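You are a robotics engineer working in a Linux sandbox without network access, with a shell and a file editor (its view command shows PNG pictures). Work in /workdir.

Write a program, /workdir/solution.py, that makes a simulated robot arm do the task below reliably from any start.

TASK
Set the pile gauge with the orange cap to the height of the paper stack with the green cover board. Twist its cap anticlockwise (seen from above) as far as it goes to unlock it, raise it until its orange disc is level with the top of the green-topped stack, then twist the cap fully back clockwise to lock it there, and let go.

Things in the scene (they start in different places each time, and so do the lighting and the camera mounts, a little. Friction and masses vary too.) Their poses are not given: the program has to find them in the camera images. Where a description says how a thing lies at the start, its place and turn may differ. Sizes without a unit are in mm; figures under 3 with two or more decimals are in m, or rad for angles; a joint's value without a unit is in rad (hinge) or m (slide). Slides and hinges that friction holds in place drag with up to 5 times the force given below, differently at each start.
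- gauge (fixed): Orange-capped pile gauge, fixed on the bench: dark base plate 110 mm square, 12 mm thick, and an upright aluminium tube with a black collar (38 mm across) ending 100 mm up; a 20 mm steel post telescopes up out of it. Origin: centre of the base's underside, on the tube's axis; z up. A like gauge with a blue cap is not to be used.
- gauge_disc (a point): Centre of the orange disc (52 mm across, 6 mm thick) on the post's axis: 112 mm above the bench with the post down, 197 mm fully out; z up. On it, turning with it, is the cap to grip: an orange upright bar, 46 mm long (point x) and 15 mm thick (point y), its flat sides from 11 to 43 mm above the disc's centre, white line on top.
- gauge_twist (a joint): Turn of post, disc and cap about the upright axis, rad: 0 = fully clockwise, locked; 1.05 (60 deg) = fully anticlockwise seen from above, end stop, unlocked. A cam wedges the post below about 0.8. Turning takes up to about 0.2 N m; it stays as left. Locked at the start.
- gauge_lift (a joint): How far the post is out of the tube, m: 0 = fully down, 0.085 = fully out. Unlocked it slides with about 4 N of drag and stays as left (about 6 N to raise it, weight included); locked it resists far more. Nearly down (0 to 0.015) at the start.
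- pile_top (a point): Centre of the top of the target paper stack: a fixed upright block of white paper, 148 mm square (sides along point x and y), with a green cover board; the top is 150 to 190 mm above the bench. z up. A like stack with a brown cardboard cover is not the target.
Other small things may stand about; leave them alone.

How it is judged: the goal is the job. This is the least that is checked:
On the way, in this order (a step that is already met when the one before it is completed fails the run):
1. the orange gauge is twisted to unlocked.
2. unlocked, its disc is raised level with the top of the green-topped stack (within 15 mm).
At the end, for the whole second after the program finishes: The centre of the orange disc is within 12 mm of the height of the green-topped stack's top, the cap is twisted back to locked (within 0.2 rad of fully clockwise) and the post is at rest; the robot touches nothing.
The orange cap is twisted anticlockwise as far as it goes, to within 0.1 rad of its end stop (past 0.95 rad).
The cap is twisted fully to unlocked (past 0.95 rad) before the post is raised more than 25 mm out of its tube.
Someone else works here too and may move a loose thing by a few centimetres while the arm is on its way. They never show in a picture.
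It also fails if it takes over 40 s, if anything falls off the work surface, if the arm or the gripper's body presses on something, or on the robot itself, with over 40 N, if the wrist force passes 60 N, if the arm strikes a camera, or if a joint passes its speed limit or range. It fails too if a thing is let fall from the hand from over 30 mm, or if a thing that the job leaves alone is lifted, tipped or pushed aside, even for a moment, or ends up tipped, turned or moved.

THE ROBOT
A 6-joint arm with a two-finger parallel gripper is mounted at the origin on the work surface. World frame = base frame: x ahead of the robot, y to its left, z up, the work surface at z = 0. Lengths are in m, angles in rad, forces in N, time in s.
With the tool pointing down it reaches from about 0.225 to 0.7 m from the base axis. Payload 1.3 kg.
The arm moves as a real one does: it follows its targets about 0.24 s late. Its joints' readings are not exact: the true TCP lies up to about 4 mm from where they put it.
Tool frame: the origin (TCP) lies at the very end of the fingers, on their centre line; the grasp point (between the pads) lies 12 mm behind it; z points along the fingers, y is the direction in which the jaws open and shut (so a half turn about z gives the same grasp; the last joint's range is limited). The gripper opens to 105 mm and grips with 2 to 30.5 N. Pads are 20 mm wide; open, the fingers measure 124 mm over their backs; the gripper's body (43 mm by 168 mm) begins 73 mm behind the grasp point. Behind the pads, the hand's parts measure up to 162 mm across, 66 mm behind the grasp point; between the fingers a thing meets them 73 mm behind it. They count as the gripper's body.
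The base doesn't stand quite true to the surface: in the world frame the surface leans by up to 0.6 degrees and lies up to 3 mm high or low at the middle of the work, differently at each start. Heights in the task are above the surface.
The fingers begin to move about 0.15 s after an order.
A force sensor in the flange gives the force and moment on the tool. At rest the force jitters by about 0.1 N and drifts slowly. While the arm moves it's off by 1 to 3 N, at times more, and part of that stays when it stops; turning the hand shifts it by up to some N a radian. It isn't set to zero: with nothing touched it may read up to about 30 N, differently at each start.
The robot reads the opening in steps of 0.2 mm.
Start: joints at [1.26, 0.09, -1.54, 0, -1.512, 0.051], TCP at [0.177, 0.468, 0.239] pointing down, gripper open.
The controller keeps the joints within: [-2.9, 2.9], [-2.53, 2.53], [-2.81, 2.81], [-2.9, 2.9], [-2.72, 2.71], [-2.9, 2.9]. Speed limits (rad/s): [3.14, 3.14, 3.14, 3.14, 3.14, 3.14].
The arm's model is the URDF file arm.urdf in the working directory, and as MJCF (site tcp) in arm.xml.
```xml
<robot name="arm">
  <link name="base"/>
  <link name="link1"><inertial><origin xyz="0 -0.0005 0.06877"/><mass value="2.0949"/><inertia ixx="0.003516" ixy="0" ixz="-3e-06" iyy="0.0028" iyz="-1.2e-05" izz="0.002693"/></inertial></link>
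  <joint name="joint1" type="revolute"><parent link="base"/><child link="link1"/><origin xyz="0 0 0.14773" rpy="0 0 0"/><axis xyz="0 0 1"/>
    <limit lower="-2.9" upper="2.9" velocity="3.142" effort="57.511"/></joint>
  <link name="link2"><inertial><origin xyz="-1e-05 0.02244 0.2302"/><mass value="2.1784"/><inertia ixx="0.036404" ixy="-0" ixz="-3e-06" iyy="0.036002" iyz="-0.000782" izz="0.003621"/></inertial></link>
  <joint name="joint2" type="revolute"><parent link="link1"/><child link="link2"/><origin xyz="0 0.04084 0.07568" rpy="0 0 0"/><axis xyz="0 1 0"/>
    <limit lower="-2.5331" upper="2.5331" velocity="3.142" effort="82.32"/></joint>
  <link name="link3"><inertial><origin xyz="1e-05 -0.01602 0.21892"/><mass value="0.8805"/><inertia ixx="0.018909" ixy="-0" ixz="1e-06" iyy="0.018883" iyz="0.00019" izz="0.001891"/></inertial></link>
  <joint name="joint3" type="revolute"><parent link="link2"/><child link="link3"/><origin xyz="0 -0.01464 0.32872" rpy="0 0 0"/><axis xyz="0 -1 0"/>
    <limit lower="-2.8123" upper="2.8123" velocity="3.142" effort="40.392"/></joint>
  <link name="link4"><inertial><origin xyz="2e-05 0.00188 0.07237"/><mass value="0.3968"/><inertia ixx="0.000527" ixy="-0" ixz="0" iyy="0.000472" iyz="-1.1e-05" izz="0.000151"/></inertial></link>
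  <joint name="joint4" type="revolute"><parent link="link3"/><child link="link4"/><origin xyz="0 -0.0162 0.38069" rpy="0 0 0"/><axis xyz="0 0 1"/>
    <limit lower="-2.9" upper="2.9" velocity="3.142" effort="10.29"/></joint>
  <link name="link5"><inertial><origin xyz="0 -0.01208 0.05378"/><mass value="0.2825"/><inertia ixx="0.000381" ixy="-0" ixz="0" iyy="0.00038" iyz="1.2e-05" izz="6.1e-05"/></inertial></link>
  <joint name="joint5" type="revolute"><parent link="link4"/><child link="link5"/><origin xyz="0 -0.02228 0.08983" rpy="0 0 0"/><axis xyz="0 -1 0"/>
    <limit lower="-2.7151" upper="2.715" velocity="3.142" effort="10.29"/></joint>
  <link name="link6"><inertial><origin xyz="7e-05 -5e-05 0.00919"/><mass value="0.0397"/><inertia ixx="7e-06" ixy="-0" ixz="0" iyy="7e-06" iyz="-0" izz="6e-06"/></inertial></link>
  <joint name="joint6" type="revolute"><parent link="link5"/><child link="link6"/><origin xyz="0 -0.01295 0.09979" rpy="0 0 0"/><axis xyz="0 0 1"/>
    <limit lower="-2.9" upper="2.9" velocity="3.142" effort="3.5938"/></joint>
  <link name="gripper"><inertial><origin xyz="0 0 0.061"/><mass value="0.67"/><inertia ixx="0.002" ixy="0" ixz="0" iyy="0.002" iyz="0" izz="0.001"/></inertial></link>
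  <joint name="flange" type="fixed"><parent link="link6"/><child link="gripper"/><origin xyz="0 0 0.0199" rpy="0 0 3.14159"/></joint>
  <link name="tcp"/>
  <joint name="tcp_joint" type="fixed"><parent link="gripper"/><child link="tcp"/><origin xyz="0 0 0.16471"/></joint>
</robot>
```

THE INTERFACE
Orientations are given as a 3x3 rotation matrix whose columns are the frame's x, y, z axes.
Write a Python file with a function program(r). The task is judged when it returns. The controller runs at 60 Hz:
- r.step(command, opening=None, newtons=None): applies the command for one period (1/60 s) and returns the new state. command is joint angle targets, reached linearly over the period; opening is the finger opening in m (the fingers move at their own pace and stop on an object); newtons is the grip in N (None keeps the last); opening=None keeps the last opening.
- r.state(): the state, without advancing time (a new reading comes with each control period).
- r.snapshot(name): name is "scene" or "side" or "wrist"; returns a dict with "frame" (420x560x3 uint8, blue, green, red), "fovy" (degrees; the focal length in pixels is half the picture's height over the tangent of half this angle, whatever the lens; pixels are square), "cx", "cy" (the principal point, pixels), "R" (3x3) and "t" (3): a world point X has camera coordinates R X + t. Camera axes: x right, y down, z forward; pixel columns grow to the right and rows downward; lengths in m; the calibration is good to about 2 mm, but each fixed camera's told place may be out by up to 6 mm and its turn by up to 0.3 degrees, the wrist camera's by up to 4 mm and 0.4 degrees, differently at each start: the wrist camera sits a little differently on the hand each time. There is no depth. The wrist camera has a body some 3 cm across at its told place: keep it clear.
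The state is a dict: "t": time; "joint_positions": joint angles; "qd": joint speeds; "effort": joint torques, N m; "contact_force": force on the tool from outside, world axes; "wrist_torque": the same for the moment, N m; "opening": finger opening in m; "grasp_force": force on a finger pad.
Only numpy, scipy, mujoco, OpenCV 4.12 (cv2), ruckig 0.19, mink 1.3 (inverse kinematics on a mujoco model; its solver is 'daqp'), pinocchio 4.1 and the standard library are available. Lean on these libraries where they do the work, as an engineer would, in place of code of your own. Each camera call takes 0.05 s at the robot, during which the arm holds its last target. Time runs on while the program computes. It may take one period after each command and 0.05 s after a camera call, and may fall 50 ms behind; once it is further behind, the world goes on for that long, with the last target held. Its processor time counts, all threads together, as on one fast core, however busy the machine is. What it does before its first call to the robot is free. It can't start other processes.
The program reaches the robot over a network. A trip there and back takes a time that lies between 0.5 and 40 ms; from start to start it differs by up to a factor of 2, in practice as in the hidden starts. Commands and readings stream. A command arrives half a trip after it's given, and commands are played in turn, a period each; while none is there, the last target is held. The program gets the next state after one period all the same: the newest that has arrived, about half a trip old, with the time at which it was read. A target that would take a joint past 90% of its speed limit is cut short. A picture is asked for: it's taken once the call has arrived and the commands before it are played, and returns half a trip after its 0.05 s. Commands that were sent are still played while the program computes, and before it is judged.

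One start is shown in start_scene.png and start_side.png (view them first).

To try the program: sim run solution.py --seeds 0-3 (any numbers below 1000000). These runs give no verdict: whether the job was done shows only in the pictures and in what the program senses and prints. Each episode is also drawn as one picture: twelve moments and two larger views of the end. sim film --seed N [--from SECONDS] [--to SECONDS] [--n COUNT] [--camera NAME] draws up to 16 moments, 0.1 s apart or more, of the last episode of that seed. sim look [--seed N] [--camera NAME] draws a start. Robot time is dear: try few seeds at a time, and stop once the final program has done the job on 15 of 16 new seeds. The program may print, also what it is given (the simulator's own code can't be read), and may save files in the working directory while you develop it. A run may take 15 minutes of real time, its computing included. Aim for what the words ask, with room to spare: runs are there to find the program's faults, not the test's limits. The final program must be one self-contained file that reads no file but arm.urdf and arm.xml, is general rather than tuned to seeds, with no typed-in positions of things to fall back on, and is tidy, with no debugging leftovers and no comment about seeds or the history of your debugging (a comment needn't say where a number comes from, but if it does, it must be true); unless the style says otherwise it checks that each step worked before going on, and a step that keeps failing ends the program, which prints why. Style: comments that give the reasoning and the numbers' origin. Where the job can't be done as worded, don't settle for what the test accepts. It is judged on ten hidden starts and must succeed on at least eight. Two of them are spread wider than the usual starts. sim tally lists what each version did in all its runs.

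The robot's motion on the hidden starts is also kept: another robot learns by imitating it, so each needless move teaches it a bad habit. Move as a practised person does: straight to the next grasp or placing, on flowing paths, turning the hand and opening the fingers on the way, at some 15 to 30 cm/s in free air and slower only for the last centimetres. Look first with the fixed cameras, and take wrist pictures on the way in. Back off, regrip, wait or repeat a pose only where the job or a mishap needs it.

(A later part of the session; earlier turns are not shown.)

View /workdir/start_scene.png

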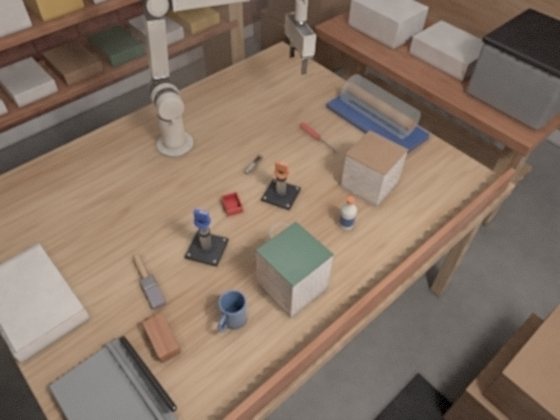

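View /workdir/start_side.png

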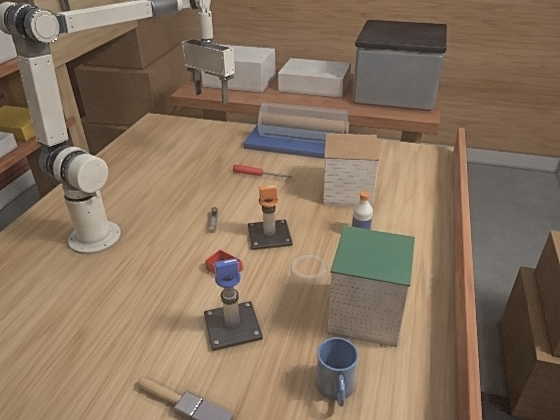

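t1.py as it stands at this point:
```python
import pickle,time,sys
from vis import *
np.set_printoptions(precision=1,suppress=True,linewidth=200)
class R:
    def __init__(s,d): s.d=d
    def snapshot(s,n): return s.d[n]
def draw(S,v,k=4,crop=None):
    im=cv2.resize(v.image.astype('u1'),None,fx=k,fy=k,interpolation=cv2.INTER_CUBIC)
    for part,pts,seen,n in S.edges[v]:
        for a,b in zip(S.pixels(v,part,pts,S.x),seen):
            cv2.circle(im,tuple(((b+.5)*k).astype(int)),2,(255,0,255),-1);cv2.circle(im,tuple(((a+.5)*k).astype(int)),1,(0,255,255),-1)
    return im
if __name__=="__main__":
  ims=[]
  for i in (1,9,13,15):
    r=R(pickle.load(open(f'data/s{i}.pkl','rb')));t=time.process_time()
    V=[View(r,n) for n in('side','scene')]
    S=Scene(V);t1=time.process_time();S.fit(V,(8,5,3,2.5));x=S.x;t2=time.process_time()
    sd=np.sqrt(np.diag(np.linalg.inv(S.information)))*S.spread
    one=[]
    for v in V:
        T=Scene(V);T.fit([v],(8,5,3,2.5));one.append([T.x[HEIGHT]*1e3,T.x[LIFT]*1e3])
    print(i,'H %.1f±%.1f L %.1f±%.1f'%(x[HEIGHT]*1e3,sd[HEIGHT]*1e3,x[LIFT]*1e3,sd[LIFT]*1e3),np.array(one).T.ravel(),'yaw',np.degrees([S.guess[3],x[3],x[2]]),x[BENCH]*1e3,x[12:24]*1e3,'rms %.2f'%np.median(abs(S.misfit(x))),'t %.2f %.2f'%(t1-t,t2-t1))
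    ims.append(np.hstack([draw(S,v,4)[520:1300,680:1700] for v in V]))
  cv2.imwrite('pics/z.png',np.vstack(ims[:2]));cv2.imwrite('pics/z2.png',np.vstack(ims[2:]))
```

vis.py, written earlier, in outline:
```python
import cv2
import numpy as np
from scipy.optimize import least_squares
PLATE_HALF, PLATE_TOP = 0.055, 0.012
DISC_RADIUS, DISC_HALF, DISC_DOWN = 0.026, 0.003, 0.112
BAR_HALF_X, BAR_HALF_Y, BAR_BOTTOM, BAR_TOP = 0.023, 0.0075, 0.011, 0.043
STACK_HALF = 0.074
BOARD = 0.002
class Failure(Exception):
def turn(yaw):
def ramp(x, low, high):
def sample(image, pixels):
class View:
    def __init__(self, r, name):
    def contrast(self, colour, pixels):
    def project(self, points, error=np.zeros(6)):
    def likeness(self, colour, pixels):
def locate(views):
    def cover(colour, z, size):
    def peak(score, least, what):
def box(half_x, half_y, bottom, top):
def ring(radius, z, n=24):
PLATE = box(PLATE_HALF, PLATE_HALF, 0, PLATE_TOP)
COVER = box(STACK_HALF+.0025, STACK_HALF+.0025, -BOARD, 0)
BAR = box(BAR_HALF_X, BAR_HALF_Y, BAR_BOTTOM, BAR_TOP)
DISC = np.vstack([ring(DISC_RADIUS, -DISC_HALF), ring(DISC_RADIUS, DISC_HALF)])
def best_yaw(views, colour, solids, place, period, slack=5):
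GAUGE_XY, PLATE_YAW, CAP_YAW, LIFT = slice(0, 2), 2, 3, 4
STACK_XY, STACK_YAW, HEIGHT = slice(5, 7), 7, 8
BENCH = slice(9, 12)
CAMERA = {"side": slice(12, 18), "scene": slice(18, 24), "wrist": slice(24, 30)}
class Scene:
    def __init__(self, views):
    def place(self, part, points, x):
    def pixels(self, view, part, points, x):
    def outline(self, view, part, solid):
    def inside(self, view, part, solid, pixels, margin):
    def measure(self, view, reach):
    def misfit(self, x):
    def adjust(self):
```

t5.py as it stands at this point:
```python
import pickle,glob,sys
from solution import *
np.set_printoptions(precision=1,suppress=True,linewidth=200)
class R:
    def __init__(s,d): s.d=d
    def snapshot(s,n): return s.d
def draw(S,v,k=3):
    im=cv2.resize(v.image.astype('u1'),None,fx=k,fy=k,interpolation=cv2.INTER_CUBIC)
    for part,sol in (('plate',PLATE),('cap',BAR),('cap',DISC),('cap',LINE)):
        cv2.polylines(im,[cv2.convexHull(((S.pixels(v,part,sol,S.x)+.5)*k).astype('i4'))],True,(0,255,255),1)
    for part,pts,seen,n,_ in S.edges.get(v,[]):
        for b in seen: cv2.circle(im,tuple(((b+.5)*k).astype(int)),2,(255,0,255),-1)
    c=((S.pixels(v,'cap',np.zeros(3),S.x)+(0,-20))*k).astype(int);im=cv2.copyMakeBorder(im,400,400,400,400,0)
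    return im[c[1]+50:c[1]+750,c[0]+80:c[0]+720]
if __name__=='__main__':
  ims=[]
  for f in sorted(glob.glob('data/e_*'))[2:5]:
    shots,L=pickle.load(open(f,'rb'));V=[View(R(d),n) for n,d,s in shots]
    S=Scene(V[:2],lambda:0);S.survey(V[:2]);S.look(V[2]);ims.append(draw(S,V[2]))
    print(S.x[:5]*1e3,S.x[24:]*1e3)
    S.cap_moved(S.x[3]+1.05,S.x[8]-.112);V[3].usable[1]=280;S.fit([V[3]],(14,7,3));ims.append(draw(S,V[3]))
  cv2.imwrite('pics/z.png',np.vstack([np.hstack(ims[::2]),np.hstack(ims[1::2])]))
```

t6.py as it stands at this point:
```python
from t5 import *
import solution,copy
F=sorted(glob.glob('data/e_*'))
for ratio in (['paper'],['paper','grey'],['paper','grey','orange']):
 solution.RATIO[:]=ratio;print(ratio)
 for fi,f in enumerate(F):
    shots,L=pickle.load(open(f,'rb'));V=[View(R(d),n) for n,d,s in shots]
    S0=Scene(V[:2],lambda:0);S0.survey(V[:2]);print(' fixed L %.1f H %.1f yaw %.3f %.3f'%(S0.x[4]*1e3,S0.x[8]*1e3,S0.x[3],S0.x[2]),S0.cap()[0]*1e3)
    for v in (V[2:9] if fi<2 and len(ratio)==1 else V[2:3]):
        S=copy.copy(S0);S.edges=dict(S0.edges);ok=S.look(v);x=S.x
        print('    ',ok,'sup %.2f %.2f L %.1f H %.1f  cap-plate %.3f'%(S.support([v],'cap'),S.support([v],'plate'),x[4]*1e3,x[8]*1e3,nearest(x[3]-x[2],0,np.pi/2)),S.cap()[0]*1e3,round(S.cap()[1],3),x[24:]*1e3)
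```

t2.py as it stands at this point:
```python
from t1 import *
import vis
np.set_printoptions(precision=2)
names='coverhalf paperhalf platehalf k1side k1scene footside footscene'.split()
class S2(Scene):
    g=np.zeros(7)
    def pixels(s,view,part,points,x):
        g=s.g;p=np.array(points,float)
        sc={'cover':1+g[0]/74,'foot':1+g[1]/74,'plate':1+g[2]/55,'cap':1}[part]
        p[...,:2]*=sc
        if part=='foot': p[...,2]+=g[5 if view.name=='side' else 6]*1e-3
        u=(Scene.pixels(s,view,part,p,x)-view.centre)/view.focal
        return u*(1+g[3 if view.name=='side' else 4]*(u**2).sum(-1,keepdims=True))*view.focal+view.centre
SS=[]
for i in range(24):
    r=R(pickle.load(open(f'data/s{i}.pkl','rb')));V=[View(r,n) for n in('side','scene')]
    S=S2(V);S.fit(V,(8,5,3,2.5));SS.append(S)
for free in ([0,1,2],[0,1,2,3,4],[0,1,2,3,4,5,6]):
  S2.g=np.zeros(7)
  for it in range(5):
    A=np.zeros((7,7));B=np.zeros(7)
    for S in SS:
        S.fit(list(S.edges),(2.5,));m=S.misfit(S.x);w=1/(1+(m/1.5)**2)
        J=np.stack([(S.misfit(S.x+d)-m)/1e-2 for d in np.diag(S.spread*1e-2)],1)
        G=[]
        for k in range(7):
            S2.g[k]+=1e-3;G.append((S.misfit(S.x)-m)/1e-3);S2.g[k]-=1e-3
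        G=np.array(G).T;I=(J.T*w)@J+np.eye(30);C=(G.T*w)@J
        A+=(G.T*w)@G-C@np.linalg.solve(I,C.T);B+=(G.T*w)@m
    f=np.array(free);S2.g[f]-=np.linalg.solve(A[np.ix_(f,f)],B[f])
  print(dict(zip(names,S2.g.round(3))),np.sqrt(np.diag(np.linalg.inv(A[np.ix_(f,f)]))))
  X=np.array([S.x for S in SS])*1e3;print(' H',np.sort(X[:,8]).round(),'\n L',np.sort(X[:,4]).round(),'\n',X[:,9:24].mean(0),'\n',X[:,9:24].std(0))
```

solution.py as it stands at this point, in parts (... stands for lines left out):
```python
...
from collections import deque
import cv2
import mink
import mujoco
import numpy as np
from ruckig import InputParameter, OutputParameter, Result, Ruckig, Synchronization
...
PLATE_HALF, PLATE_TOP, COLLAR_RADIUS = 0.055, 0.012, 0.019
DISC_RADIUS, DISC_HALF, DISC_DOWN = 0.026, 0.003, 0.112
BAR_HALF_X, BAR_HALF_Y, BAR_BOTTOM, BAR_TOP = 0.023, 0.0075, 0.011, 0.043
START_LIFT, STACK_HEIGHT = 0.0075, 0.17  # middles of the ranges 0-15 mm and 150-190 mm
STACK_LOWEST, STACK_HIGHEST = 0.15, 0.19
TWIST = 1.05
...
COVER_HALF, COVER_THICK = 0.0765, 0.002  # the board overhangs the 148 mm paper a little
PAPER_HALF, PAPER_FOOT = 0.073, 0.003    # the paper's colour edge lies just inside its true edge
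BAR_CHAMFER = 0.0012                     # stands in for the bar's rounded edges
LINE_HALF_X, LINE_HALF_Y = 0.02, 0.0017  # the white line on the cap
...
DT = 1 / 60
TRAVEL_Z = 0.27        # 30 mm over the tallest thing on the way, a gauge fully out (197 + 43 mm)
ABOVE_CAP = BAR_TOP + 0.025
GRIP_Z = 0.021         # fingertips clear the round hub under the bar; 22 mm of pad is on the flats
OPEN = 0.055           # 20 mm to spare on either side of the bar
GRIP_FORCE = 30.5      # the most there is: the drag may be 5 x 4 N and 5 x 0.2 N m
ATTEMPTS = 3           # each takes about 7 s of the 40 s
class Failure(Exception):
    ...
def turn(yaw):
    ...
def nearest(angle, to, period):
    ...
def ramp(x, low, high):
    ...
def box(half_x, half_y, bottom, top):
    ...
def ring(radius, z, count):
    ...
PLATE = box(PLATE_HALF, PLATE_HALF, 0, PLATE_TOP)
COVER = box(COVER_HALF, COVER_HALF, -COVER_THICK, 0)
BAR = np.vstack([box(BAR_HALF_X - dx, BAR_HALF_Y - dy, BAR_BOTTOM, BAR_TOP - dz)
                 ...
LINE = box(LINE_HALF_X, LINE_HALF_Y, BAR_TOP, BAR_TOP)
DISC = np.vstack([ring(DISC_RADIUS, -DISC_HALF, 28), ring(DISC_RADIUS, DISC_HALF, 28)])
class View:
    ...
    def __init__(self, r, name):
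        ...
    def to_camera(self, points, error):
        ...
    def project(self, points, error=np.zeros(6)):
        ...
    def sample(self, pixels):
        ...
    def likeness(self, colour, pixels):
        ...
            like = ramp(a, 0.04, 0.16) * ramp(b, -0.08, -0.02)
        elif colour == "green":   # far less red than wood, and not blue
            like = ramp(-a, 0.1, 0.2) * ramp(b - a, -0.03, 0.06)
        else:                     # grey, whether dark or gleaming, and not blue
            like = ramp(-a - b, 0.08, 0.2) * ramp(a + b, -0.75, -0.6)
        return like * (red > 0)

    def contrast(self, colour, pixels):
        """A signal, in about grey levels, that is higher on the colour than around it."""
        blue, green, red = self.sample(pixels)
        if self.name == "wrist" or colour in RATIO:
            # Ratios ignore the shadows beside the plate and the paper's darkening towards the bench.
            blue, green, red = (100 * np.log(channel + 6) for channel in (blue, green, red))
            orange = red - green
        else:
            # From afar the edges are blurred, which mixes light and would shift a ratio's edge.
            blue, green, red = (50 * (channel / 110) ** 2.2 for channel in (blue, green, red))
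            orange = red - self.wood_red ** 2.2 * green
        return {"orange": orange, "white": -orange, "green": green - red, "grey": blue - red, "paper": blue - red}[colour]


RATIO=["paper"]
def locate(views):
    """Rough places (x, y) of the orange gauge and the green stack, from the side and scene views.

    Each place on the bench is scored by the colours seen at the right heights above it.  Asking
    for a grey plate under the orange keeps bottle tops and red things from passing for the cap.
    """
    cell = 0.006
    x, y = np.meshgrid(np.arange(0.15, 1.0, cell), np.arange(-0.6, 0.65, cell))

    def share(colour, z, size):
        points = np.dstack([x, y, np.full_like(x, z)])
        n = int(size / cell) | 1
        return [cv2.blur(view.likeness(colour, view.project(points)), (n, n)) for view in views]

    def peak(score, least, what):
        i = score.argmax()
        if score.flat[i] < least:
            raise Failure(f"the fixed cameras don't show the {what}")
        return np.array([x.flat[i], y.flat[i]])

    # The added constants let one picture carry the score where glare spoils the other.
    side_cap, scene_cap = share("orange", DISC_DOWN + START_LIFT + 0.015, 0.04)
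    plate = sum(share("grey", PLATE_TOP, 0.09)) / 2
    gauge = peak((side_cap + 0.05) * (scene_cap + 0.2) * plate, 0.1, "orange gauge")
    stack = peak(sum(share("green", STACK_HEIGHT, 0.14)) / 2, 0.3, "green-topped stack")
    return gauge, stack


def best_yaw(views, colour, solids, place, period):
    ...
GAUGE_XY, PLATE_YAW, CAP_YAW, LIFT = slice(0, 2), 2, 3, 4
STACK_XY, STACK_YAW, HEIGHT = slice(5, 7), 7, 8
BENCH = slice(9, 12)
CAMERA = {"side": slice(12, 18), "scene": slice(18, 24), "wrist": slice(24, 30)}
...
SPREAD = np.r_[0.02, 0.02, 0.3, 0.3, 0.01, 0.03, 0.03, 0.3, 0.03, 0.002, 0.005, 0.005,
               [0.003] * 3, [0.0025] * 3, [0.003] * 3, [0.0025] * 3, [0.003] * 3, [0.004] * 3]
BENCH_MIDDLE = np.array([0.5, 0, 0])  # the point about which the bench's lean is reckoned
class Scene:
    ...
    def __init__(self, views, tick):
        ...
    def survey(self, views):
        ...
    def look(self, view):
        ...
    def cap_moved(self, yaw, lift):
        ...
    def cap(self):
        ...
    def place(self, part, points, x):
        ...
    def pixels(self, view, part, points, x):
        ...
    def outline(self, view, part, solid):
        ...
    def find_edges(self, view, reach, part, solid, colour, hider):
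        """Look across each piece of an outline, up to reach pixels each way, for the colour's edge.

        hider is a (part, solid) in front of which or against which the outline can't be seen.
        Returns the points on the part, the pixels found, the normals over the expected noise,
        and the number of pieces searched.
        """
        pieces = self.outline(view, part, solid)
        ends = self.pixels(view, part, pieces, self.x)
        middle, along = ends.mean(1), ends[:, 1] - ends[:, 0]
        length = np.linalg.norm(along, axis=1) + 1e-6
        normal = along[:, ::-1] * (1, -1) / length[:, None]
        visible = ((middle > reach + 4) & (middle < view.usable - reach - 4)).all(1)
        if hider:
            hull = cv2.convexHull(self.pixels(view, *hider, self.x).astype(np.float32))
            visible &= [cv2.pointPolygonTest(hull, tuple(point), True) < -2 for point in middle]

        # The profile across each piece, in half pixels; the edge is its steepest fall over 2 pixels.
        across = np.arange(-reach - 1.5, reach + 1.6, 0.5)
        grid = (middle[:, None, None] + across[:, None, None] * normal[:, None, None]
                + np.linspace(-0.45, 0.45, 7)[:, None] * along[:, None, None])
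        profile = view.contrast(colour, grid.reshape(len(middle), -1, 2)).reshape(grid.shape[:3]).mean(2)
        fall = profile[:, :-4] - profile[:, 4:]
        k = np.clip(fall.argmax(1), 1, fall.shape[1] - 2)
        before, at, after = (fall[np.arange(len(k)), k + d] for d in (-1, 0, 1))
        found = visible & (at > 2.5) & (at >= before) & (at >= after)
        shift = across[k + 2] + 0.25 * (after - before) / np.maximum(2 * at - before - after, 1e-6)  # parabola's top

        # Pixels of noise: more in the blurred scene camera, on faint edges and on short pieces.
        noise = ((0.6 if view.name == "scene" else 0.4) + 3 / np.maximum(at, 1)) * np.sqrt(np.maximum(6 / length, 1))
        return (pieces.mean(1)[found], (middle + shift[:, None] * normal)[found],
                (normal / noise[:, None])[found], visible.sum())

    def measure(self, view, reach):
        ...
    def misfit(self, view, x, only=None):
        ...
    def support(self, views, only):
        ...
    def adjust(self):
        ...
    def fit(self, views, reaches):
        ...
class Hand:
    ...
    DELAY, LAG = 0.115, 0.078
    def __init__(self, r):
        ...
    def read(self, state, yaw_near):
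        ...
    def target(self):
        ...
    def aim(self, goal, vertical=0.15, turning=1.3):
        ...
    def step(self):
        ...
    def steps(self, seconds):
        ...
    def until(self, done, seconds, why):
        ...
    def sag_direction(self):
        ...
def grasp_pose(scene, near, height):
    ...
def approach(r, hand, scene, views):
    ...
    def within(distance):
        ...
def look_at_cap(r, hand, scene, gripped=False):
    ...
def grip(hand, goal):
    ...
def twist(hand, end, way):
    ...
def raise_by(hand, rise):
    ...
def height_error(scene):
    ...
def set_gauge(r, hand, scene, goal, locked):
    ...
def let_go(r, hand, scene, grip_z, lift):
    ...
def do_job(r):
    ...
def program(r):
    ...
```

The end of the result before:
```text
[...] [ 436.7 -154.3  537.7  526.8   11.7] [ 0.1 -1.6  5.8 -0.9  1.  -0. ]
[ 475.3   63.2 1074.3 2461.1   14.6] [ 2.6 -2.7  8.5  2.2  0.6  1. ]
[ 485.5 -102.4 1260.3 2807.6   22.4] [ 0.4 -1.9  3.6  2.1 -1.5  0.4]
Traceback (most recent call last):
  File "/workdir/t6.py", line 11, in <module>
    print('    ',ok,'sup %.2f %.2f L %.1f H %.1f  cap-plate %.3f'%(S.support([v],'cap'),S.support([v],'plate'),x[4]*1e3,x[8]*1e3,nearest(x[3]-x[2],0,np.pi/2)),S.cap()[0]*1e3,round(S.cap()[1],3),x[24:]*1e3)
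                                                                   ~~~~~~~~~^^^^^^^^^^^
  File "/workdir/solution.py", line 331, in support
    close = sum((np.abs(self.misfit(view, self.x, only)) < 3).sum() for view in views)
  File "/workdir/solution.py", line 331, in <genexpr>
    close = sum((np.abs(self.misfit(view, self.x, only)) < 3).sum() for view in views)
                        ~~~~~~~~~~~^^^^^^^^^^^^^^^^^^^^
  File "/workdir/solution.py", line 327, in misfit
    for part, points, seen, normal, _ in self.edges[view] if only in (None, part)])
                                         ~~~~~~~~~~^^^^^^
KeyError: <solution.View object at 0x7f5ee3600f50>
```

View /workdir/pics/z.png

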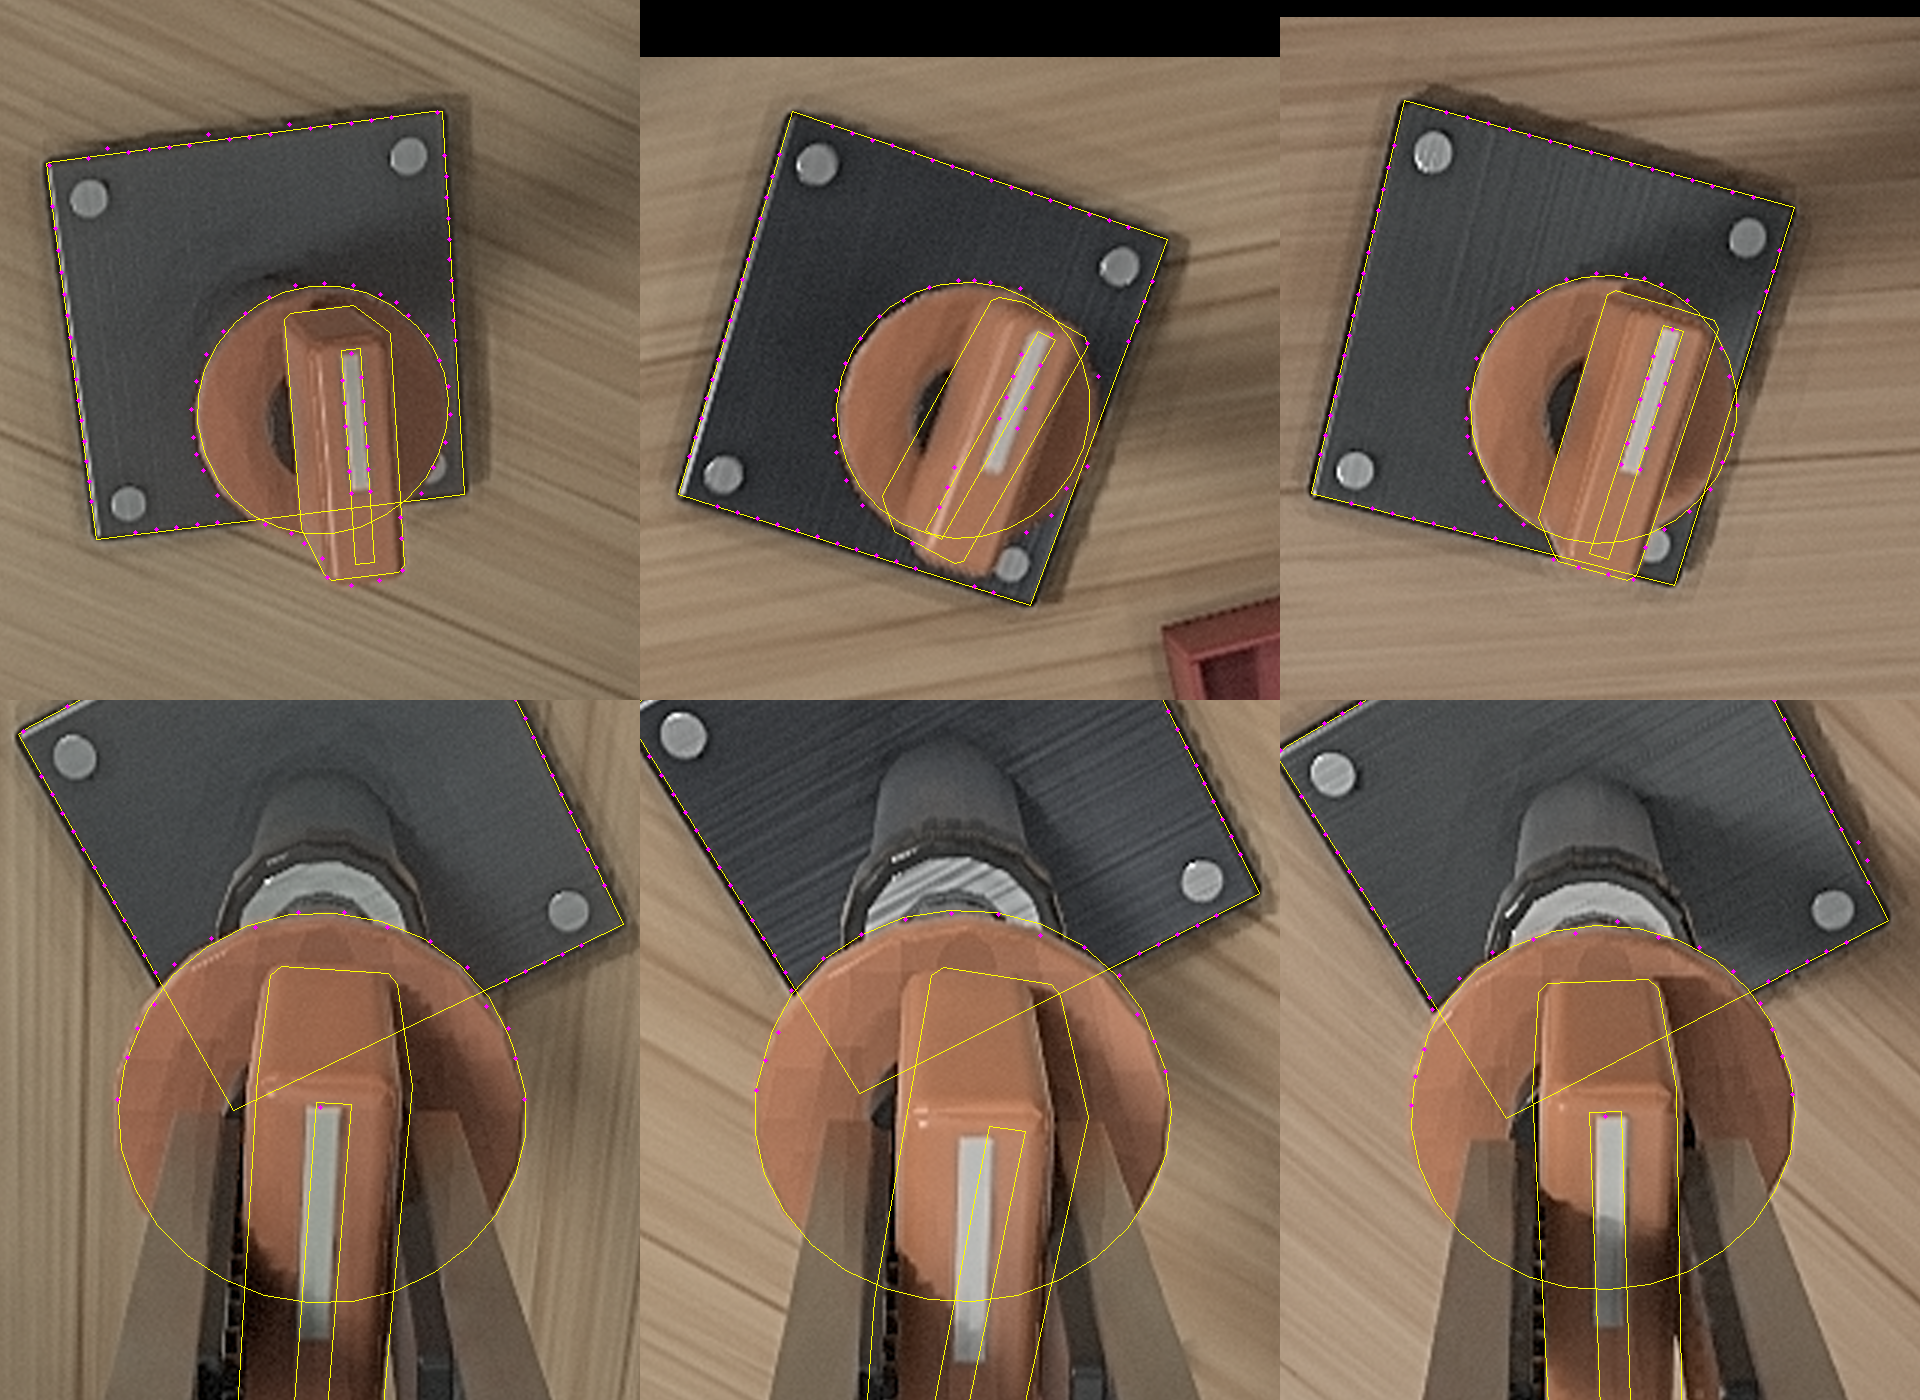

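```bash
cd /workdir; python - <<'E'
s=open('solution.py').read()
a=s.index('    def contrast(self');b=s.index('def locate')
s=s[:a]+'''    def signals(self, colour, pixels):
        """A signal, in about grey levels, that is higher on the colour than around it; and brightness."""
        blue, green, red = self.sample(pixels)
        brightness = 0.11 * blue + 0.59 * green + 0.3 * red
        if colour == "green":  # a difference of light (gamma undone), whose edge blur doesn't shift
            return 50 * ((green / 110) ** 2.2 - (red / 110) ** 2.2), brightness
        # Ratios ignore the shadows beside the plate and the paper's darkening towards the bench.
        over, under = {"orange": (red, green), "white": (green, red), "grey": (blue, red), "paper": (blue, red)}[colour]
        return 100 * np.log((over + 4) / (under + 4)), brightness


def summit(curves, allowed):
    """Each row's highest allowed point: its column, refined by a parabola; its height; if it is a true peak."""
    k = np.clip(np.where(allowed, curves, -np.inf).argmax(1), 1, curves.shape[1] - 2)
    before, at, after = (curves[np.arange(len(k)), k + d] for d in (-1, 0, 1))
    peak = (at >= before) & (at >= after)
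    return k + peak * (after - before) / 2 / np.maximum(2 * at - before - after, 1e-6), at, peak


'''+s[b:]
a=s.index('        # The profile across each piece');b=s.index('        # Pixels of noise')
s=s[:a]+'''        # Profiles across each piece, in half pixels; the edge is the steepest fall over 2 pixels.
        across = np.arange(-reach - 3, reach + 3.1, 0.5)
        grid = (middle[:, None, None] + across[:, None, None] * normal[:, None, None]
                + np.linspace(-0.45, 0.45, 7)[:, None] * along[:, None, None])
        tint, brightness = (signal.reshape(grid.shape[:3]).mean(2)
                            for signal in view.signals(colour, grid.reshape(len(middle), -1, 2)))
        column, strength, peak = summit(tint[:, :-4] - tint[:, 4:], np.abs(across[2:-2]) <= reach + 1)
        found = visible & peak & (strength > 2.5)
        if colour in SHARP:
            # The cameras blur colour more than brightness, which moves a ratio's edge a pixel or
            # two to the dark side.  Where brightness has a clear step that near, the edge is there.
            steps = np.abs(brightness[:, 1:-3] - brightness[:, 3:-1])
            sharp, step, peak = summit(steps, np.abs(np.arange(steps.shape[1]) - column[:, None]) <= 4)
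            column = np.where(peak & (step > 8), sharp, column)
        shift = across[2] + column / 2

'''+s[b:]
s=s.replace('3 / np.maximum(at, 1)','3 / np.maximum(strength, 1)').replace('def summit','SHARP=["orange","white","grey"]\ndef summit')
open('solution.py','w').write(s)
t=open('t6.py').read()
t=t.replace("(['paper'],['paper','grey'],['paper','grey','orange'])","([0],)").replace("solution.RATIO[:]=ratio;","")
open('t6.py','w').write(t)
t=open('t2.py').read()
t=t.replace("from t1 import *\nimport vis","from t1 import R,pickle\nfrom solution import *").replace("'foot'","'paper'").replace("S=S2(V);S.fit(V,(8,5,3,2.5))","S=S2(V,lambda:0);S.survey(V)").replace("SS=[]","mis=lambda S,x:np.concatenate([S.misfit(v,x) for v in S.edges])\nSS=[]",1)
t=t.replace("S.misfit(S.x","mis(S,S.x").replace("([0,1,2],[0,1,2,3,4],[0,1,2,3,4,5,6])","([2],[0,1,2,5,6])")
t+="print([round(nearest(S.x[3]-S.x[2],0,np.pi/2),2) for S in SS],[round(S.support(list(S.edges),'cover'),2) for S in SS])"
open('t2.py','w').write(t)
E
python t6.py; python t5.py; python t2.py
```

View /workdir/pics/z.png

```text
[0]
 fixed L 19.1 H 156.2 yaw 2.952 1.261 [478.4 -85.5 129.7]
[ 428.8 -142.4  546.5  449.6  -13.1] [0. 0. 0. 0. 0. 0.]
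[ 471.7   64.3 1077.8 2421.6    4.5] [ 4.4 -1.7  1.4  9.2 -1.7 -1. ]
[ 477.8  -86.1 1261.4 2951.5   19.1] [0. 0. 0. 0. 0. 0.]
{'coverhalf': np.float64(0.0), 'paperhalf': np.float64(0.0), 'platehalf': np.float64(-4.657), 'k1side': np.float64(0.0), 'k1scene': np.float64(0.0), 'footside': np.float64(0.0), 'footscene': np.float64(0.0)} [0.1]
 H [151. 155. 156. 156. 159. 160. 161. 164. 165. 166. 166. 167. 168. 171. 172. 172. 175. 175. 180. 180. 181. 182. 182. 184.] 
 L [-10.  -4.  -3.  -2.  -2.  -1.  -1.  -0.   1.   1.   2.   3.   3.   4.   5.   7.   7.  11.  11.  12.  13.  15.  21.  22.] 
 [-0.34 -1.57 -0.51  0.03  0.14  0.18 -0.24  0.17  1.    0.02  0.14  0.63 -0.17 -0.18 -0.76] 
 [1.03 3.59 5.64 1.5  1.39 1.44 1.65 1.04 1.16 1.58 1.27 1.56 1.71 1.47 0.98]
{'coverhalf': np.float64(0.192), 'paperhalf': np.float64(-0.394), 'platehalf': np.float64(-4.714), 'k1side': np.float64(0.0), 'k1scene': np.float64(0.0), 'footside': np.float64(-3.763), 'footscene': np.float64(-2.668)} [0.1  0.12 0.1  0.73 1.  ]
 H [150. 152. 153. 153. 156. 157. 158. 161. 162. 163. 164. 164. 165. 168. 169. 169. 172. 172. 177. 178. 178. 179. 180. 181.] 
 L [-10.  -6.  -4.  -3.  -3.  -2.  -2.  -1.  -1.   1.   2.   3.   3.   4.   5.   6.   7.  10.  12.  13.  14.  16.  21.  21.] 
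 [-0.1  -0.5  -0.47  0.25 -0.27 -0.37  0.05  0.3   0.57 -0.07  0.    0.9  -0.03 -0.14 -0.48] 
 [1.01 3.55 5.51 1.47 1.33 1.35 1.56 1.06 1.25 1.46 1.35 1.67 1.67 1.41 1.03]
[np.float64(-0.04), np.float64(-0.1), np.float64(-0.07), np.float64(-0.04), np.float64(0.01), np.float64(-0.06), np.float64(-0.05), np.float64(-0.21), np.float64(-0.2), np.float64(-0.12), np.float64(-0.29), np.float64(-0.06), np.float64(0.02), np.float64(-0.07), np.float64(-0.06), np.float64(-0.05), np.float64(-0.14), np.float64(-0.02), np.float64(-0.11), np.float64(-0.16), np.float64(-0.17), np.float64(0.03), np.float64(-0.34), np.float64(0.05)] [np.float64(0.98), np.float64(0.96), np.float64(0.9), np.float64(1.0), np.float64(0.92), np.float64(0.98), np.float64(0.98), np.float64(0.93), np.float64(0.98), np.float64(1.0), np.float64(0.98), np.float64(0.98), np.float64(0.96), np.float64(0.95), np.float64(1.0), np.float64(1.0), np.float64(0.98), np.float64(0.95), np.float64(1.0), np.float64(1.0), np.float64(0.96), np.float64(0.98), np.float64(1.0), np.float64(1.0)]
Traceback (most recent call last):
  File "/workdir/t6.py", line 11, in <module>
    print('    ',ok,'sup %.2f %.2f L %.1f H %.1f  cap-plate %.3f'%(S.support([v],'cap'),S.support([v],'plate'),x[4]*1e3,x[8]*1e3,nearest(x[3]-x[2],0,np.pi/2)),S.cap()[0]*1e3,round(S.cap()[1],3),x[24:]*1e3)
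                                                                   ~~~~~~~~~^^^^^^^^^^^
  File "/workdir/solution.py", line 341, in support
    close = sum((np.abs(self.misfit(view, self.x, only)) < 3).sum() for view in views)
  File "/workdir/solution.py", line 341, in <genexpr>
    close = sum((np.abs(self.misfit(view, self.x, only)) < 3).sum() for view in views)
                        ~~~~~~~~~~~^^^^^^^^^^^^^^^^^^^^
  File "/workdir/solution.py", line 337, in misfit
    for part, points, seen, normal, _ in self.edges[view] if only in (None, part)])
                                         ~~~~~~~~~~^^^^^^
KeyError: <solution.View object at 0x7fc73b5b6210>
```

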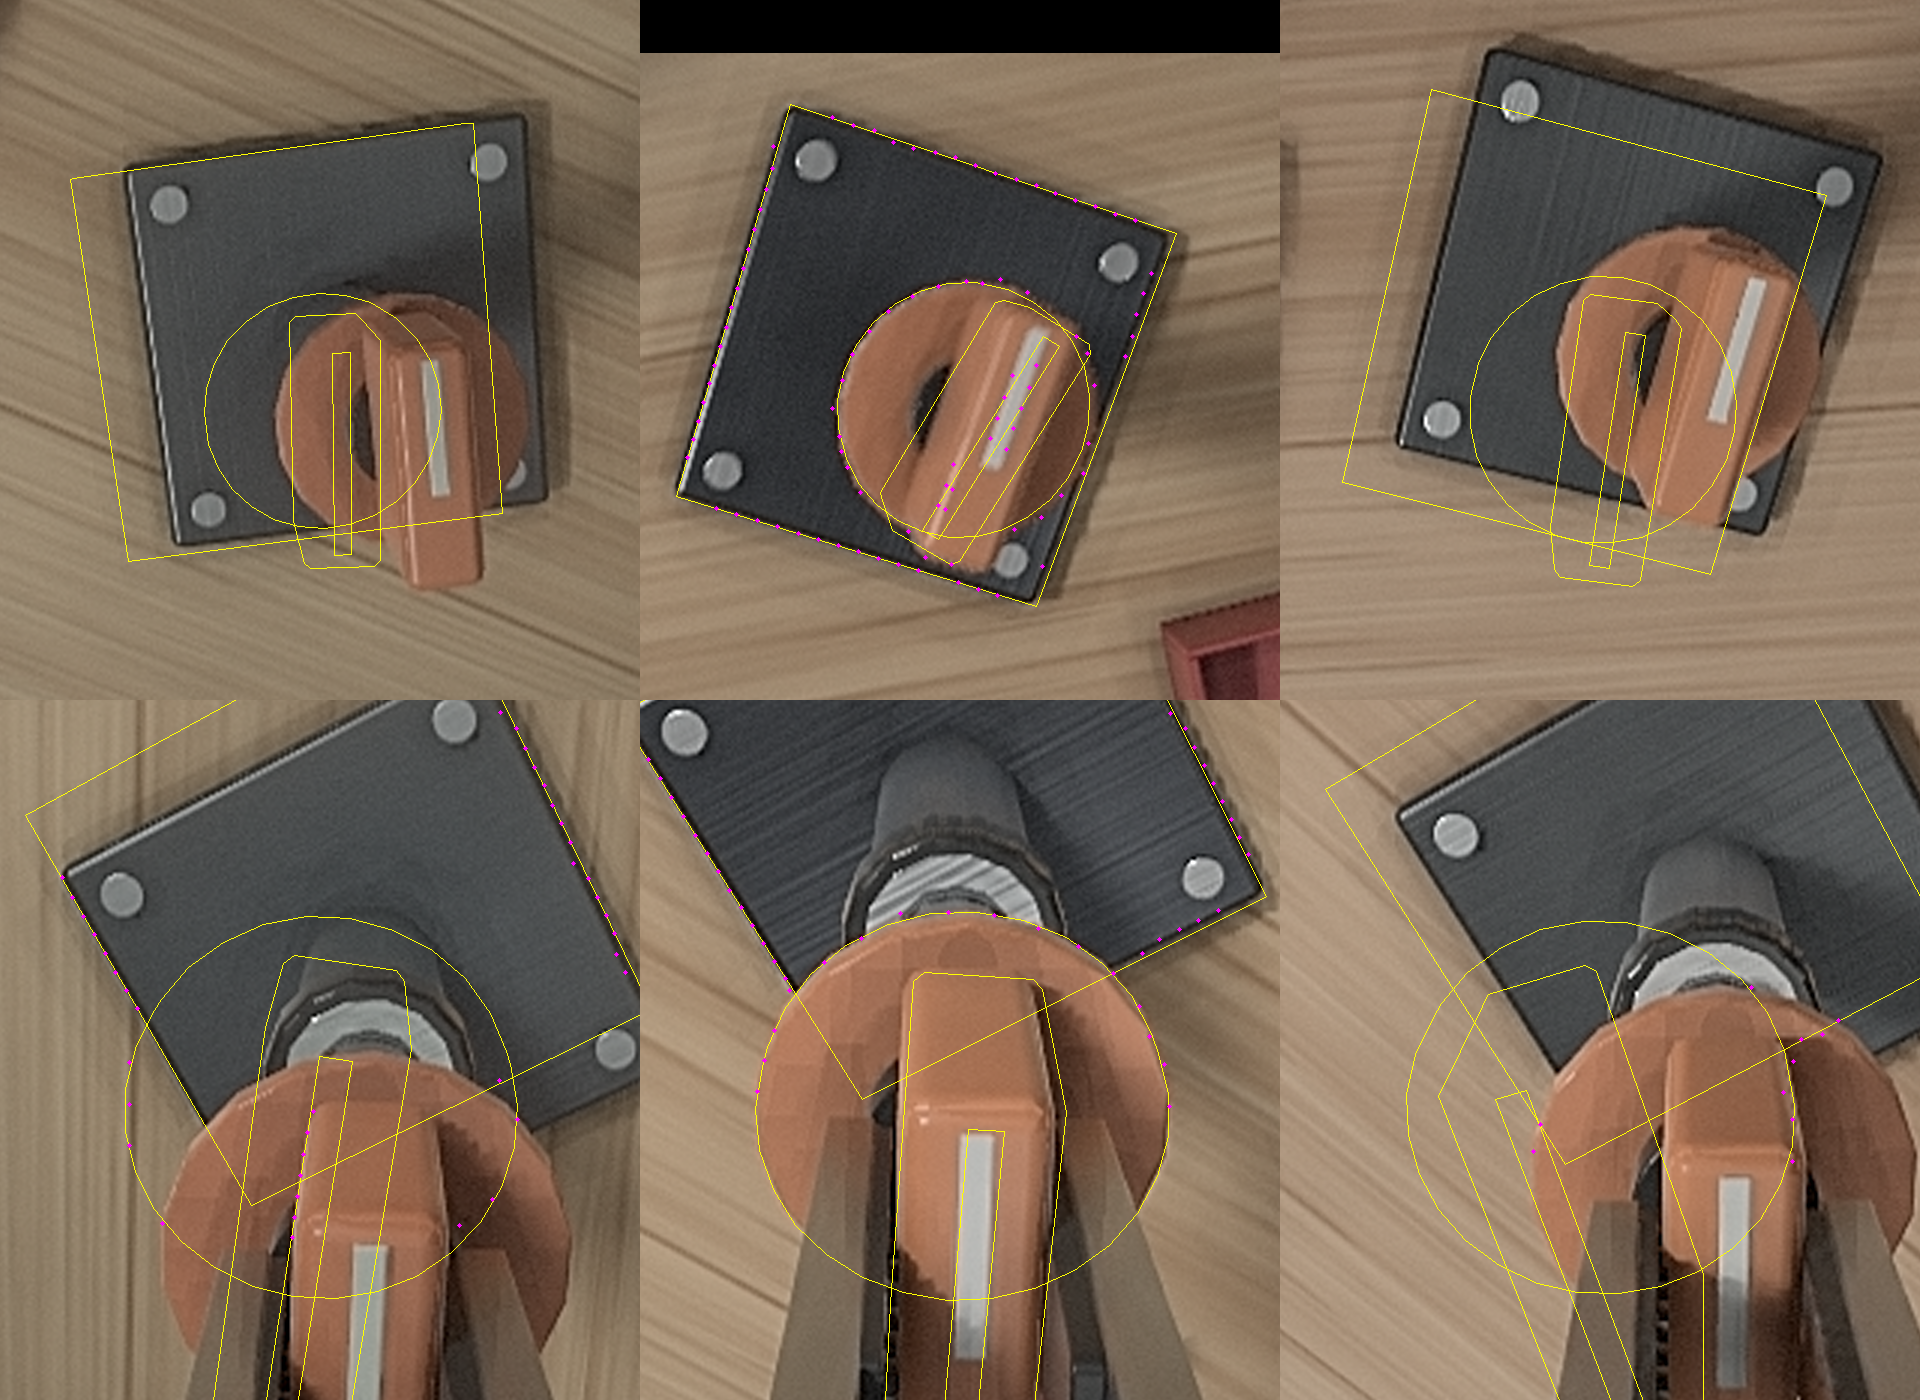

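```bash
cd /workdir; cat > t7.py <<'E'
import pickle,glob,numpy as np,cv2
np.set_printoptions(linewidth=220)
F=sorted(glob.glob('data/e_*'));ims=[]
for f in F[:2]:
    im=pickle.load(open(f,'rb'))[0][7][1]['frame'];ims.append(cv2.resize(im[60:320,180:400],None,fx=4,fy=4,interpolation=cv2.INTER_NEAREST))
    for name,p in (('left',im[150:153,194:214].mean(0)),('right',im[150:153,358:378].mean(0)),('top',im[72:102,290:293].mean(1))):
        print(name);print(p.T.round().astype(int));print((100*np.log((p[:,0]+4)/(p[:,2]+4))).round().astype(int))
cv2.imwrite('pics/z.png',np.hstack(ims))
E
python t7.py
```

View /workdir/pics/z.png

```text
left
[[104 105 103 104 102  99  92  93  87  87  85  90 103  49  29 123 129  86  88  99]
 [127 128 126 126 124 121 114 115 108 107 104 106 116  57  33 124 129  85  88  98]
 [152 153 151 151 149 146 138 139 131 130 125 125 130  66  37 125 128  83  85  95]]
[-36 -37 -37 -36 -37 -37 -39 -39 -40 -39 -37 -31 -22 -27 -22  -2   1   4   3   3]
right
[[ 82  82  80  77  83  89  89  50  26  53  77  66  61  62  57  56  67  58  96 115]
 [ 81  82  80  76  83  89  89  52  31  60  87  79  75  77  73  72  84  77 115 136]
 [ 79  79  77  74  81  87  89  54  36  68 100  93  91  93  90  90 102  96 137 158]]
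[  4   4   4   4   3   2   0  -7 -28 -24 -25 -33 -38 -39 -43 -45 -40 -48 -34 -31]
top
[[101 104 108 111  89  66  65  55  53  57  54  50  57  43  34  36  65  79  86  82  85  84  82  85  83  85  84  84  85  86]
 [122 125 128 130 107  83  80  69  67  70  67  62  67  51  40  40  67  80  87  82  84  83  81  85  82  85  83  83  84  85]
 [145 147 149 150 125 100  96  84  81  84  80  74  77  60  46  43  69  80  86  81  83  81  79  82  80  82  80  80  82  83]]
[-35 -34 -31 -29 -33 -39 -37 -41 -40 -36 -37 -37 -29 -30 -27 -17  -5  -1   1   2   2   3   4   3   4   3   4   4   4   3]
left
[[101 105 103  96 104  97 102  95 104 110  48  38 188 103  83  82 102 106  97  83]
 [125 129 126 119 126 119 124 116 122 124  58  44 190 103  83  82 102 106  96  83]
 [144 147 144 137 144 136 140 131 135 135  64  46 189 101  80  78  99 102  93  79]]
[-34 -33 -33 -34 -32 -33 -31 -31 -25 -20 -27 -16  -1   1   4   4   4   4   4   5]
right
[[ 56  54  56  57  50  40  29  56  72  64  60  58  61  62  67  66  74  75  70  71]
 [ 56  55  58  59  53  44  36  65  83  77  74  73  76  78  83  83  90  92  87  88]
 [ 56  55  58  59  54  47  40  71  92  87  85  84  87  89  95  95 103 104  99 101]]
[ -1  -2  -3  -4  -7 -14 -29 -23 -23 -29 -33 -34 -34 -34 -33 -34 -32 -32 -34 -34]
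top
[[110 105 103 103 101  96  89  88  94  97  98  99 102 102 100 103  99  99  98 100  95  72  49  47  59  54  42  49  62  75]
 [135 130 128 128 126 120 113 112 117 120 121 122 125 126 124 126 122 121 120 120 114  89  64  60  71  64  50  54  65  77]
 [155 151 148 148 146 141 133 132 137 139 140 141 143 143 141 143 139 138 136 136 129 103  76  71  79  71  55  58  67  77]]
[-33 -35 -35 -35 -36 -37 -39 -39 -36 -35 -35 -34 -33 -32 -33 -32 -33 -32 -32 -30 -30 -34 -42 -39 -29 -26 -25 -16  -7  -2]
```

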